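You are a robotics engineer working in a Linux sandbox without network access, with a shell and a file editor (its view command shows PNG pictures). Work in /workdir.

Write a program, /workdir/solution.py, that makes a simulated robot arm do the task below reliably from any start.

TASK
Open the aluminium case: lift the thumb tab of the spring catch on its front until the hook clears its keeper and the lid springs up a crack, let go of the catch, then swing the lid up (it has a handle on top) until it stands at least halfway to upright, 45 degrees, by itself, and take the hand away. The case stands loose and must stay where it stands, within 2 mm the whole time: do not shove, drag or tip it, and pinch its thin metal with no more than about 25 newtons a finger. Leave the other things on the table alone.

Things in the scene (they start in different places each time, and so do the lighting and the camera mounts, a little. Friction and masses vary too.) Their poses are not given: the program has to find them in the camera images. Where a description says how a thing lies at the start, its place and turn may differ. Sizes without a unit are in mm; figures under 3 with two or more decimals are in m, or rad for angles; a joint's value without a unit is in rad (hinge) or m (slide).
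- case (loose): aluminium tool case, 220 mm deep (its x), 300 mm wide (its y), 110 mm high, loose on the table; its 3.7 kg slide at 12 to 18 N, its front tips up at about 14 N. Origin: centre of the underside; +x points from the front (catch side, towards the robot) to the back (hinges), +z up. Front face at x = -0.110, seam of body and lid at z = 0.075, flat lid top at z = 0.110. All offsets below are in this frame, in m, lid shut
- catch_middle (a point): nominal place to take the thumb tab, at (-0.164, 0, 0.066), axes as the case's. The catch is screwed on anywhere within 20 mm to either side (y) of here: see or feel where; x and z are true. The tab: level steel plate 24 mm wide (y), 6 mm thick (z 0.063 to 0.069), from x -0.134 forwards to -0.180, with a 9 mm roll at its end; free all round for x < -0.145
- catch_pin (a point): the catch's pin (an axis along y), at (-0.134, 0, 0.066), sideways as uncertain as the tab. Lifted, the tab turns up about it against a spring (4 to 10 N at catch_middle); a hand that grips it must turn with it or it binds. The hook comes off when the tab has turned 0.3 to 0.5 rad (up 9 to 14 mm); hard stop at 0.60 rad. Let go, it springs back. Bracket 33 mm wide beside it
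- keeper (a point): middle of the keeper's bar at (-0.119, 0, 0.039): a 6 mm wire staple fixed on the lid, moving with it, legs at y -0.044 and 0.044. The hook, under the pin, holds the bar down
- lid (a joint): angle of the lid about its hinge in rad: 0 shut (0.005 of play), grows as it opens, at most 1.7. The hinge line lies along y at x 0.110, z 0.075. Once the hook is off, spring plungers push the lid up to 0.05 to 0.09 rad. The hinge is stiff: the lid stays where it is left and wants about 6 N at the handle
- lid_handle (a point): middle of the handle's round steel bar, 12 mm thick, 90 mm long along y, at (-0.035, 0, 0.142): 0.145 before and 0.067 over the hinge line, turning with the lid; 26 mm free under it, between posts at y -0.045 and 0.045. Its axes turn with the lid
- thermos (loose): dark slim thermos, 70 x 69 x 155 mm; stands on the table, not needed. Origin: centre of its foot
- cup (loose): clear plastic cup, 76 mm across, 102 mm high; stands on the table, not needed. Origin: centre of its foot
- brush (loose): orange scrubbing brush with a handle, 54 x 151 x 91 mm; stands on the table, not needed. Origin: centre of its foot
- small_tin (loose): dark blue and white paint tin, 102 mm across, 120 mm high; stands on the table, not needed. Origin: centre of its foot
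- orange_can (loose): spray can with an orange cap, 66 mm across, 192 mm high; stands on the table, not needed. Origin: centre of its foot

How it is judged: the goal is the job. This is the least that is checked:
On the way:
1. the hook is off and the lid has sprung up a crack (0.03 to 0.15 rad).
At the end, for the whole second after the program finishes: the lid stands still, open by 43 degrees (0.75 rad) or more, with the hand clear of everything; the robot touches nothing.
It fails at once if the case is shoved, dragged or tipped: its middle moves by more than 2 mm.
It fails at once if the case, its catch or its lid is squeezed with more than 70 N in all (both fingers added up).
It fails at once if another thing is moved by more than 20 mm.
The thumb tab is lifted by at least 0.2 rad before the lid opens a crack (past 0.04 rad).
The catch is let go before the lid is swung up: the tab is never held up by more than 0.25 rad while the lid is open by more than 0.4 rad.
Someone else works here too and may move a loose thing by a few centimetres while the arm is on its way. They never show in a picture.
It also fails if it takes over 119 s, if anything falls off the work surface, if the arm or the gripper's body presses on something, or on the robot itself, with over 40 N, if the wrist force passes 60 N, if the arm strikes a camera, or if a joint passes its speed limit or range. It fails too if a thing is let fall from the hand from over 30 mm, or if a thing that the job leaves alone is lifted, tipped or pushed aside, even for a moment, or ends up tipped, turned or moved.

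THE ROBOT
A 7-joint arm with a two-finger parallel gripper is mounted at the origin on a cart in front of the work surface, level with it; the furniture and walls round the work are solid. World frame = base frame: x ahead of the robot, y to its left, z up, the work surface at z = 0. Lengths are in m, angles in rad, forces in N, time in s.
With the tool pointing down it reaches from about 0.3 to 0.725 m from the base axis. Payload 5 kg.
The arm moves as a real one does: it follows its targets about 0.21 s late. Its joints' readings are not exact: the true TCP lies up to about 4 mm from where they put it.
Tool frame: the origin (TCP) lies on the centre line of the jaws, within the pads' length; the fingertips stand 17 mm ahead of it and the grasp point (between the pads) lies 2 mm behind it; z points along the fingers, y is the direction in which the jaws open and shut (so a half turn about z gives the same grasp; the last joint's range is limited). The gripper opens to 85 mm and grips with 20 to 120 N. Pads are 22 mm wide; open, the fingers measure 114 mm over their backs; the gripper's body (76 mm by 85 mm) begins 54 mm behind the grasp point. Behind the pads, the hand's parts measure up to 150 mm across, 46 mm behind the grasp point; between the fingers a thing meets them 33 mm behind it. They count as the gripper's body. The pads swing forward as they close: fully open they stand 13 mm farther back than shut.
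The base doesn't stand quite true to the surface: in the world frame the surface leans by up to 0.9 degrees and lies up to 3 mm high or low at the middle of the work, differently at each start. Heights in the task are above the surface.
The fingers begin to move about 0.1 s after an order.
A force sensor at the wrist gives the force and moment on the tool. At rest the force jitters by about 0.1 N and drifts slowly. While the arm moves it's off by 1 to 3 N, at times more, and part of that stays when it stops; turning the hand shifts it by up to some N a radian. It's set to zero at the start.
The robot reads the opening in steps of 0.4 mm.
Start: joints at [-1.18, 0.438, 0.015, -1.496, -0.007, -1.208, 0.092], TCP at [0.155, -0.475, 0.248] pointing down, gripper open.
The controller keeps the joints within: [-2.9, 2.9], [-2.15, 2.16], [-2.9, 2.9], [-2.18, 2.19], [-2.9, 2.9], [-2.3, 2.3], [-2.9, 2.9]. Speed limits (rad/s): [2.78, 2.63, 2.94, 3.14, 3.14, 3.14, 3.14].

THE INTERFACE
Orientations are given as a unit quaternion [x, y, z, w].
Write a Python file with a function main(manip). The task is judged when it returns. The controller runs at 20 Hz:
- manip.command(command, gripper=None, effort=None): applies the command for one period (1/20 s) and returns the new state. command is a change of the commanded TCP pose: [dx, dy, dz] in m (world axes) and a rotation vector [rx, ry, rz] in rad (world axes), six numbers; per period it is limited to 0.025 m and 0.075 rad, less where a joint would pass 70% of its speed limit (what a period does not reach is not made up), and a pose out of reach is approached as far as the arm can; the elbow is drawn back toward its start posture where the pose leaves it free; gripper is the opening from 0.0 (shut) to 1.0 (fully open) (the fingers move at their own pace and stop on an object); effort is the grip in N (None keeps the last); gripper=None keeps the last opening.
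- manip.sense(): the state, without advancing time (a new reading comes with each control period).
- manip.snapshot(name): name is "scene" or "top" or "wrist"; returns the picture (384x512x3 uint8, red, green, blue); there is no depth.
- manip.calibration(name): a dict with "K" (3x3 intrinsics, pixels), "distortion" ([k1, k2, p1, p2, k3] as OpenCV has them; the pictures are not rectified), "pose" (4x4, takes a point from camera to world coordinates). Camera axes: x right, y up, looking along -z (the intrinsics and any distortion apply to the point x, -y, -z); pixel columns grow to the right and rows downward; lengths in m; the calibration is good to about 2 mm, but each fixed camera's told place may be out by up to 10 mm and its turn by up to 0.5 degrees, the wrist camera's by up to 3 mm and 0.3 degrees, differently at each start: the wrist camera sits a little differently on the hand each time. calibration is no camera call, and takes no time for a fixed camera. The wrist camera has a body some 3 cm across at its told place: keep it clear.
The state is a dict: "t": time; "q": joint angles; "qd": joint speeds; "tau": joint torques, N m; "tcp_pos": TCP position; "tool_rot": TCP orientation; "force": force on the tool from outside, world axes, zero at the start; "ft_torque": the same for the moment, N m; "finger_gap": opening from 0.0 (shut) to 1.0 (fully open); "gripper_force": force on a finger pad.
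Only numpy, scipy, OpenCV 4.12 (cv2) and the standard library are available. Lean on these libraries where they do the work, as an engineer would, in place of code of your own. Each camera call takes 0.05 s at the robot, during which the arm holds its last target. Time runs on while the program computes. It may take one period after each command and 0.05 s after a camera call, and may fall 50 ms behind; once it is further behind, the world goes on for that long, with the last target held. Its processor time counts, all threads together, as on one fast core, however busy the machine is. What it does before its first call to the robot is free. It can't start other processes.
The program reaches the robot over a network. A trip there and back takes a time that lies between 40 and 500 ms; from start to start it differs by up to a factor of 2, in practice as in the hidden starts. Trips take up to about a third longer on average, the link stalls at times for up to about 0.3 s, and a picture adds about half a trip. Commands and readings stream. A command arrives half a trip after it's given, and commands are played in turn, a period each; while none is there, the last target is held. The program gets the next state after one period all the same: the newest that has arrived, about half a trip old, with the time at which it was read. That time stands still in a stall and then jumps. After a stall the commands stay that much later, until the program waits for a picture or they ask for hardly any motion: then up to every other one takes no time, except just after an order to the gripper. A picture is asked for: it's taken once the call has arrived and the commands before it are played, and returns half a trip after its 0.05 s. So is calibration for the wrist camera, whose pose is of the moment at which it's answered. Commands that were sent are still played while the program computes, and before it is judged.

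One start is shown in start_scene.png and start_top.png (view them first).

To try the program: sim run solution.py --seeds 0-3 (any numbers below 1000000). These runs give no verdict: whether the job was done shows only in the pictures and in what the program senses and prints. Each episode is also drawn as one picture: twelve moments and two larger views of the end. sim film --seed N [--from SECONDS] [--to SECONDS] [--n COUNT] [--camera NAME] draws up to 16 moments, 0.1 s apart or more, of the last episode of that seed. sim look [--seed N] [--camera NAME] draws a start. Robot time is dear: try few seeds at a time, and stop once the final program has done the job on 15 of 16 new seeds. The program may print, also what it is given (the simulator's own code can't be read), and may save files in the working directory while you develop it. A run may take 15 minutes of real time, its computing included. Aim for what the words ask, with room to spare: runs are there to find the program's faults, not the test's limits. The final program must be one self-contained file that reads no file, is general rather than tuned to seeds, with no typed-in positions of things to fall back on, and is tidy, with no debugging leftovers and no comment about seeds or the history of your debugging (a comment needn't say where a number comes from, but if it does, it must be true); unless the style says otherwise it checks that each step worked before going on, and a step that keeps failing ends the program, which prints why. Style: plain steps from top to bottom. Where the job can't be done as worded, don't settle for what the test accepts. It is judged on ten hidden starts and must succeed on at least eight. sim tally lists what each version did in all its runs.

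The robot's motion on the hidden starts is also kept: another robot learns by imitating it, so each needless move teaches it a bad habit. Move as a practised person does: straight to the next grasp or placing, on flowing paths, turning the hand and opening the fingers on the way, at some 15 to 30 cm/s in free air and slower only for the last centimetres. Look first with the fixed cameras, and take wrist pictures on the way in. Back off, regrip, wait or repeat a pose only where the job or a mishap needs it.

View /workdir/start_scene.png

View /workdir/start_top.png

```bash
cd /workdir; ls -la; sim --help; sim run --help; sim film --help; sim look --help; nproc; python3 -c "import numpy, scipy, cv2; print(numpy.__version__, scipy.__version__, cv2.__version__)"; python3 -c "import matplotlib"
```

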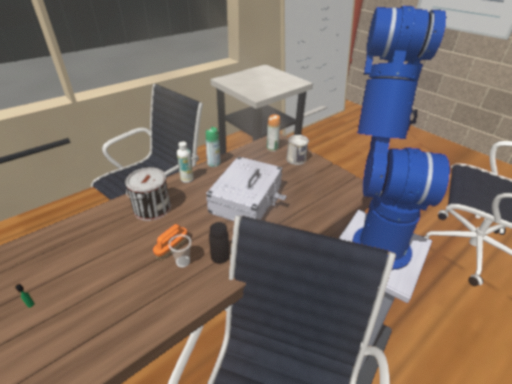

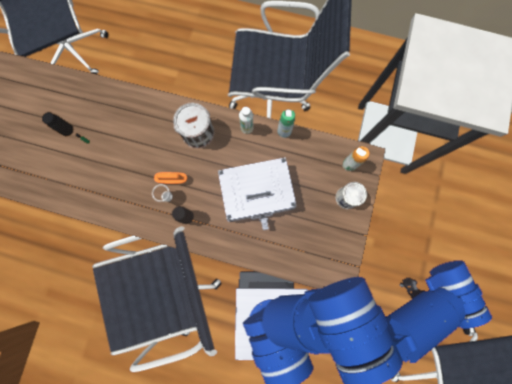

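```text
total 496
drwxr-xr-x  3 agent agent   4096 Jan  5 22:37 .
drwxr-xr-x 23 root  root    4096 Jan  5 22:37 ..
drwxr-xr-x  2 agent agent   4096 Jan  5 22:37 pics
-rw-r--r--  1 agent agent 253518 Jan  1  1970 start_scene.png
-rw-r--r--  1 agent agent 241393 Jan  1  1970 start_top.png
usage: sim [-h] {run,look,film,tally} ...

positional arguments:
  {run,look,film,tally}

options:
  -h, --help            show this help message and exit
usage: sim run [-h] [--seeds SEEDS] [--film] program

positional arguments:
  program

options:
  -h, --help     show this help message and exit
  --seeds SEEDS
  --film
usage: sim film [-h] [--seed SEED] [--from START] [--to STOP] [--n N]
                [--camera CAMERA]

options:
  -h, --help       show this help message and exit
  --seed SEED
  --from START
  --to STOP
  --n N
  --camera CAMERA
usage: sim look [-h] [--seed SEED] [--camera CAMERA]

options:
  -h, --help       show this help message and exit
  --seed SEED
  --camera CAMERA
4
2.3.5 1.16.1 4.12.0
Traceback (most recent call last):
  File "<string>", line 1, in <module>
    import matplotlib
ModuleNotFoundError: No module named 'matplotlib'
```

```bash
cd /workdir; mkdir -p d; cat > probe0.py <<'E'
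import numpy as np, cv2, pickle, time
def main(m):
    s=m.sense(); print(s)
    o={}
    for n in ("top","scene","wrist"):
        o[n]=(m.snapshot(n), m.calibration(n)); print(n,m.sense()['t'],o[n][1])
    o['s']=m.sense()
    pickle.dump(o,open('/workdir/d/start_%d.pkl'%(int(abs(o['top'][1]['pose'][0][3])*1e6)),'wb'))
E
time sim run probe0.py --seeds 0-5; ls -lat d pics; sim tally
```

```text
seed 0: ran (2.5 s)
  peaks (forces smoothed over 0.04 s; joint_speed as a share of its limit): {'wrist_N': 0.02, 'joint_speed': 0.0}
  printed:
    {'t': 0.0, 'q': array([-1.17969821,  0.43812863,  0.01508645, -1.49681526, -0.00671488,
           -1.2080099 ,  0.09170489]), 'qd': array([-0.00155793, -0.00067459, -0.00097922, -0.00054175,  0.00086091,
            0.00316256,  0.00044266]), 'tau': array([-2.77064038e-01, -5.16749678e+01, -3.37341342e+00,  2.62781227e+01,
           -1.11644189e+00,  3.72883883e-02,  7.64398843e-03]), 'tcp_pos': array([ 0.15521976, -0.47491773,  0.24777821]), 'tool_rot': array([ 8.09530838e-01, -5.87076988e-01, -5.30858157e-04, -3.88456468e-04]), 'force': array([0., 0., 0.]), 'ft_torque': array([-0.00403979, -0.00261309, -0.00607649]), 'gripper_force': 0.0, 'finger_gap': 1.0006557377049181}
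    top 0.2417 {'K': array([[310.42901981,   0.        , 248.9830466 ],
           [  0.        , 310.42901981, 194.7921846 ],
           [  0.        ,   0.        ,   1.        ]]), 'distortion': array([-0.03094709,  0.        ,  0.        ,  0.        ,  0.        ]), 'pose': array([[-2.43115268e-04,  9.85411236e-01, -1.70190004e-01,
             3.54474510e-01],
           [-9.99979694e-01, -1.32335609e-03, -6.23385394e-03,
             9.58802867e-02],
           [-6.36813169e-03,  1.70185032e-01,  9.85391547e-01,
             1.40694980e+00],
           [ 0.00000000e+00,  0.00000000e+00,  0.00000000e+00,
             1.00000000e+00]])}
    scene 0.575 {'K': array([[333.15967598,   0.        , 250.13306215],
           [  0.        , 333.15967598, 183.9824904 ],
           [  0.        ,   0.        ,   1.        ]]), 'distortion': array([0.02132072, 0.        , 0.        , 0.        , 0.        ]), 'pose': array([[-0.84518324,  0.31200628, -0.4339555 , -0.06672295],
           [-0.53391533, -0.5300679 ,  0.65875826,  0.99168971],
           [-0.02448916,  0.78846693,  0.61458944,  0.96035296],
           [ 0.        ,  0.        ,  0.        ,  1.        ]])}
    wrist 1.1083 {'K': array([[270.1275734 ,   0.        , 251.61121402],
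           [  0.        , 270.1275734 , 185.49074905],
           [  0.        ,   0.        ,   1.        ]]), 'distortion': array([-0.04398333,  0.        ,  0.        ,  0.        ,  0.        ]), 'pose': array([[-0.95058705,  0.29750139,  0.0887535 ,  0.17459689],
           [-0.31045524, -0.90966825, -0.27590074, -0.54441539],
           [-0.00134462, -0.28982165,  0.95707973,  0.37350178],
           [ 0.        ,  0.        ,  0.        ,  1.        ]])}
seed 1: ran (2.89 s)
  peaks (forces smoothed over 0.04 s; joint_speed as a share of its limit): {'wrist_N': 0.03, 'joint_speed': 0.0}
  printed:
    {'t': 0.0, 'q': array([-1.17970893,  0.43813412,  0.01507521, -1.49681717, -0.00671761,
           -1.20800055,  0.09169884]), 'qd': array([-1.36952266e-03, -9.75124480e-05,  1.61974728e-03,  1.54149617e-03,
            1.07501832e-03,  9.31983658e-04,  6.47139896e-04]), 'tau': array([ 5.53372949e-01, -7.04284522e+01, -3.07718982e+00,  2.62340617e+01,
           -1.06346246e+00,  2.63452368e-02,  7.45833212e-03]), 'tcp_pos': array([ 0.15520905, -0.47492228,  0.24777567]), 'tool_rot': array([ 8.09526767e-01, -5.87082603e-01, -5.31895522e-04, -3.84876385e-04]), 'force': array([0., 0., 0.]), 'ft_torque': array([ 0.00599634, -0.01371934,  0.00405901]), 'gripper_force': 0.0, 'finger_gap': 1.0006557377049181}
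    top 0.2917 {'K': array([[310.42901981,   0.        , 248.9830466 ],
           [  0.        , 310.42901981, 194.7921846 ],
           [  0.        ,   0.        ,   1.        ]]), 'distortion': array([-0.03094709,  0.        ,  0.        ,  0.        ,  0.        ]), 'pose': array([[-0.01894607,  0.99076564, -0.1342553 ,  0.36629679],
           [-0.99981777, -0.01846032,  0.00486216,  0.09959349],
           [ 0.00233887,  0.13432296,  0.99093485,  1.39890909],
           [ 0.        ,  0.        ,  0.        ,  1.        ]])}
    scene 0.75 {'K': array([[333.15967598,   0.        , 250.13306215],
           [  0.        , 333.15967598, 183.9824904 ],
           [  0.        ,   0.        ,   1.        ]]), 'distortion': array([0.02132072, 0.        , 0.        , 0.        , 0.        ]), 'pose': array([[-0.82106526,  0.35346076, -0.44823804, -0.03724531],
           [-0.57081216, -0.50146164,  0.65016129,  1.02001017],
           [ 0.00503232,  0.78968457,  0.61349242,  0.95545101],
           [ 0.        ,  0.        ,  0.        ,  1.        ]])}
    wrist 1.45 {'K': array([[270.1275734 ,   0.        , 251.61121402],
           [  0.        , 270.1275734 , 185.49074905],
           [  0.        ,   0.        ,   1.        ]]), 'distortion': array([-0.04398333,  0.        ,  0.        ,  0.        ,  0.        ]), 'pose': array([[-0.95059293,  0.29748243,  0.08875408,  0.174585  ],
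           [-0.31043726, -0.90967447, -0.27590048, -0.5444193 ],
           [-0.00133822, -0.28982162,  0.95707975,  0.3735004 ],
           [ 0.        ,  0.        ,  0.        ,  1.        ]])}
seed 2: ran (2.86 s)
  peaks (forces smoothed over 0.04 s; joint_speed as a share of its limit): {'wrist_N': 0.04, 'joint_speed': 0.0}
  printed:
    {'t': 0.0, 'q': array([-1.17968746,  0.43813092,  0.01508571, -1.49681595, -0.00671675,
           -1.20799943,  0.09170061]), 'qd': array([ 0.00094562,  0.00065027,  0.00105328, -0.00038286,  0.00094067,
           -0.00033345,  0.00033366]), 'tau': array([-4.81600224e-01, -5.16241582e+01, -3.45109303e+00,  1.90618457e+01,
           -1.12501407e+00,  4.02815086e-02, -1.30696159e-03]), 'tcp_pos': array([ 0.15522519, -0.4749192 ,  0.24777699]), 'tool_rot': array([ 8.09535251e-01, -5.87070906e-01, -5.28158197e-04, -3.85672491e-04]), 'force': array([0., 0., 0.]), 'ft_torque': array([ 0.00151016,  0.00787859, -0.00429097]), 'gripper_force': 0.0, 'finger_gap': 1.0006557377049181}
    top 0.2917 {'K': array([[310.42901981,   0.        , 248.9830466 ],
           [  0.        , 310.42901981, 194.7921846 ],
           [  0.        ,   0.        ,   1.        ]]), 'distortion': array([-0.03094709,  0.        ,  0.        ,  0.        ,  0.        ]), 'pose': array([[-0.02966035,  0.98488926, -0.17062649,  0.33494504],
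           [-0.99937521, -0.03250218, -0.01388548,  0.07413432],
           [-0.01922139,  0.17010804,  0.98523794,  1.42851471],
           [ 0.        ,  0.        ,  0.        ,  1.        ]])}
    scene 0.7083 {'K': array([[333.15967598,   0.        , 250.13306215],
           [  0.        , 333.15967598, 183.9824904 ],
           [  0.        ,   0.        ,   1.        ]]), 'distortion': array([0.02132072, 0.        , 0.        , 0.        , 0.        ]), 'pose': array([[-0.82575294,  0.34299829, -0.44775468, -0.07545051],
           [-0.56397388, -0.51349813,  0.64672493,  0.99262699],
           [-0.00809565,  0.78655696,  0.61746467,  0.96173857],
           [ 0.        ,  0.        ,  0.        ,  1.        ]])}
    wrist 1.4333 {'K': array([[270.1275734 ,   0.        , 251.61121402],
           [  0.        , 270.1275734 , 185.49074905],
           [  0.        ,   0.        ,   1.        ]]), 'distortion': array([-0.04398333,  0.        ,  0.        ,  0.        ,  0.        ]), 'pose': array([[-0.95058558,  0.29750612,  0.08875343,  0.1745932 ],
           [-0.31045974, -0.9096667 , -0.2759008 , -0.54441749],
           [-0.00134614, -0.28982169,  0.95707971,  0.37350236],
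           [ 0.        ,  0.        ,  0.        ,  1.        ]])}
seed 3: ran (2.5 s)
  peaks (forces smoothed over 0.04 s; joint_speed as a share of its limit): {'wrist_N': 0.02, 'joint_speed': 0.0}
  printed:
    {'t': 0.0, 'q': array([-1.17968573,  0.4381376 ,  0.01508928, -1.49681274, -0.00670733,
           -1.2080008 ,  0.09170169]), 'qd': array([ 1.44495404e-04,  8.95769750e-04, -8.31117831e-05, -9.78474280e-04,
            2.63246046e-05, -8.42307065e-04,  3.18336386e-04]), 'tau': array([-7.62187431e-01, -7.08866598e+01, -3.71649715e+00,  2.61347610e+01,
           -1.14701993e+00,  1.17164009e-02,  9.23558654e-03]), 'tcp_pos': array([ 0.15523066, -0.47491773,  0.24777395]), 'tool_rot': array([ 8.09535402e-01, -5.87070695e-01, -5.27567661e-04, -3.91382067e-04]), 'force': array([0., 0., 0.]), 'ft_torque': array([-0.00399082, -0.00554796, -0.0084838 ]), 'gripper_force': 0.0, 'finger_gap': 1.0006557377049181}
    top 0.2417 {'K': array([[310.42901981,   0.        , 248.9830466 ],
           [  0.        , 310.42901981, 194.7921846 ],
           [  0.        ,   0.        ,   1.        ]]), 'distortion': array([-0.03094709,  0.        ,  0.        ,  0.        ,  0.        ]), 'pose': array([[-0.01214319,  0.98566336, -0.16828634,  0.33234118],
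           [-0.99990258, -0.01312818, -0.00474169,  0.08269402],
           [-0.006883  ,  0.16821237,  0.98572675,  1.41816659],
           [ 0.        ,  0.        ,  0.        ,  1.        ]])}
    scene 0.5667 {'K': array([[333.15967598,   0.        , 250.13306215],
           [  0.        , 333.15967598, 183.9824904 ],
           [  0.        ,   0.        ,   1.        ]]), 'distortion': array([0.02132072, 0.        , 0.        , 0.        , 0.        ]), 'pose': array([[-0.81632854,  0.34989642, -0.45954349, -0.07628449],
           [-0.57757487, -0.48917892,  0.65353749,  1.01105352],
           [ 0.00387144,  0.79892207,  0.60142209,  0.95128784],
           [ 0.        ,  0.        ,  0.        ,  1.        ]])}
    wrist 1.0917 {'K': array([[270.1275734 ,   0.        , 251.61121402],
           [  0.        , 270.1275734 , 185.49074905],
           [  0.        ,   0.        ,   1.        ]]), 'distortion': array([-0.04398333,  0.        ,  0.        ,  0.        ,  0.        ]), 'pose': array([[-0.95058244,  0.29751638,  0.08875269,  0.1746044 ],
           [-0.31046934, -0.90966301, -0.27590214, -0.54441582],
           [-0.00135037, -0.28982271,  0.9570794 ,  0.37349774],
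           [ 0.        ,  0.        ,  0.        ,  1.        ]])}
seed 4: ran (2.82 s)
  peaks (forces smoothed over 0.04 s; joint_speed as a share of its limit): {'wrist_N': 0.03, 'joint_speed': 0.0}
  printed:
    {'t': 0.0, 'q': array([-1.17970674,  0.4381364 ,  0.0150783 , -1.49681122, -0.00671661,
           -1.20800148,  0.09169499]), 'qd': array([-4.88871390e-04, -7.41232938e-04, -8.07246745e-04,  7.41404237e-04,
            9.43806381e-04, -5.01253493e-04, -7.59787688e-05]), 'tau': array([ 4.67498248e-01, -5.20986429e+01, -3.16717074e+00,  1.89847277e+01,
           -1.07909016e+00,  2.74549290e-02, -3.35276464e-03]), 'tcp_pos': array([ 0.1552128 , -0.47492365,  0.24777619]), 'tool_rot': array([ 8.09529248e-01, -5.87079183e-01, -5.30127175e-04, -3.85148524e-04]), 'force': array([0., 0., 0.]), 'ft_torque': array([ 0.01575796, -0.01131803,  0.01692225]), 'gripper_force': 0.0, 'finger_gap': 1.0006557377049181}
    top 0.2833 {'K': array([[310.42901981,   0.        , 248.9830466 ],
           [  0.        , 310.42901981, 194.7921846 ],
           [  0.        ,   0.        ,   1.        ]]), 'distortion': array([-0.03094709,  0.        ,  0.        ,  0.        ,  0.        ]), 'pose': array([[-0.03514574,  0.98590348, -0.16358211,  0.36422405],
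           [-0.99936476, -0.03370416,  0.01158052,  0.09975846],
           [ 0.00590388,  0.1638852 ,  0.98646175,  1.39610107],
           [ 0.        ,  0.        ,  0.        ,  1.        ]])}
    scene 0.7083 {'K': array([[333.15967598,   0.        , 250.13306215],
           [  0.        , 333.15967598, 183.9824904 ],
           [  0.        ,   0.        ,   1.        ]]), 'distortion': array([0.02132072, 0.        , 0.        , 0.        , 0.        ]), 'pose': array([[-0.82577547,  0.35810083, -0.43572775, -0.04738492],
           [-0.56373186, -0.50028701,  0.65720567,  1.0273616 ],
           [ 0.01735696,  0.78833794,  0.61499759,  0.97996129],
           [ 0.        ,  0.        ,  0.        ,  1.        ]])}
    wrist 1.3917 {'K': array([[270.1275734 ,   0.        , 251.61121402],
           [  0.        , 270.1275734 , 185.49074905],
           [  0.        ,   0.        ,   1.        ]]), 'distortion': array([-0.04398333,  0.        ,  0.        ,  0.        ,  0.        ]), 'pose': array([[-0.95059205,  0.29748532,  0.08875384,  0.17458907],
           [-0.31043996, -0.9096734 , -0.27590094, -0.5444185 ],
           [-0.00133948, -0.28982198,  0.95707963,  0.37349907],
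           [ 0.        ,  0.        ,  0.        ,  1.        ]])}
seed 5: ran (2.62 s)
  peaks (forces smoothed over 0.04 s; joint_speed as a share of its limit): {'wrist_N': 0.03, 'joint_speed': 0.0}
  printed:
    {'t': 0.0, 'q': array([-1.17969093,  0.43812536,  0.0150827 , -1.49682185, -0.0067125 ,
           -1.20800854,  0.09169391]), 'qd': array([-7.11147815e-04, -1.33014589e-03,  5.94577408e-04, -2.12707724e-05,
            9.82320016e-04, -1.49546769e-03, -8.90439052e-04]), 'tau': array([-4.40100436e-01, -5.14263603e+01, -3.37809676e+00,  2.63249929e+01,
           -1.12684156e+00,  4.92734071e-02,  1.10160300e-02]), 'tcp_pos': array([ 0.15522114, -0.47491439,  0.24777782]), 'tool_rot': array([ 8.09534965e-01, -5.87071296e-01, -5.31557362e-04, -3.89222492e-04]), 'force': array([0., 0., 0.]), 'ft_torque': array([-0.00133173,  0.00356462,  0.00571412]), 'gripper_force': 0.0, 'finger_gap': 1.0006557377049181}
    top 0.2417 {'K': array([[310.42901981,   0.        , 248.9830466 ],
           [  0.        , 310.42901981, 194.7921846 ],
           [  0.        ,   0.        ,   1.        ]]), 'distortion': array([-0.03094709,  0.        ,  0.        ,  0.        ,  0.        ]), 'pose': array([[-0.02234312,  0.98372239, -0.17830042,  0.32802124],
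           [-0.99967717, -0.02414127, -0.00792147,  0.07720156],
           [-0.01209692,  0.17806587,  0.98394421,  1.42165462],
           [ 0.        ,  0.        ,  0.        ,  1.        ]])}
    scene 0.6333 {'K': array([[333.15967598,   0.        , 250.13306215],
           [  0.        , 333.15967598, 183.9824904 ],
           [  0.        ,   0.        ,   1.        ]]), 'distortion': array([0.02132072, 0.        , 0.        , 0.        , 0.        ]), 'pose': array([[-0.82170325,  0.32976479, -0.46482142, -0.0578969 ],
           [-0.56972656, -0.49630092,  0.65505499,  1.01755296],
           [-0.01467723,  0.80308192,  0.59568784,  0.96089431],
           [ 0.        ,  0.        ,  0.        ,  1.        ]])}
    wrist 1.2083 {'K': array([[270.1275734 ,   0.        , 251.61121402],
           [  0.        , 270.1275734 , 185.49074905],
           [  0.        ,   0.        ,   1.        ]]), 'distortion': array([-0.04398333,  0.        ,  0.        ,  0.        ,  0.        ]), 'pose': array([[-0.95058623,  0.29750392,  0.08875376,  0.17459164],
           [-0.31045773, -0.90966759, -0.27590011, -0.54441725],
           [-0.00134495, -0.28982114,  0.95707988,  0.37350392],
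           [ 0.        ,  0.        ,  0.        ,  1.        ]])}
6 run
d:
total 10400
-rw-r--r-- 1 agent agent 1771458 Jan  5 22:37 start_364224.pkl
drwxr-xr-x 2 agent agent    4096 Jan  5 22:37 .
-rw-r--r-- 1 agent agent 1771458 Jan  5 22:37 start_328021.pkl
-rw-r--r-- 1 agent agent 1771458 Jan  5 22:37 start_366296.pkl
-rw-r--r-- 1 agent agent 1771458 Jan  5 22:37 start_332341.pkl
-rw-r--r-- 1 agent agent 1771458 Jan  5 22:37 start_334945.pkl
-rw-r--r-- 1 agent agent 1771458 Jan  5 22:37 start_354474.pkl
drwxr-xr-x 4 agent agent    4096 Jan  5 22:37 ..

pics:
total 8
drwxr-xr-x 4 agent agent 4096 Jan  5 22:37 ..
drwxr-xr-x 2 agent agent 4096 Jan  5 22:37 .
version 1, probe0.py: 6 runs, on seeds 0-5; peak wrist force 0 N, highest fall 0 mm, largest shift of a thing to be left alone 0 mm
The program as it stands hasn't run.

real	0m16.829s
user	0m0.041s
sys	0m0.004s
```

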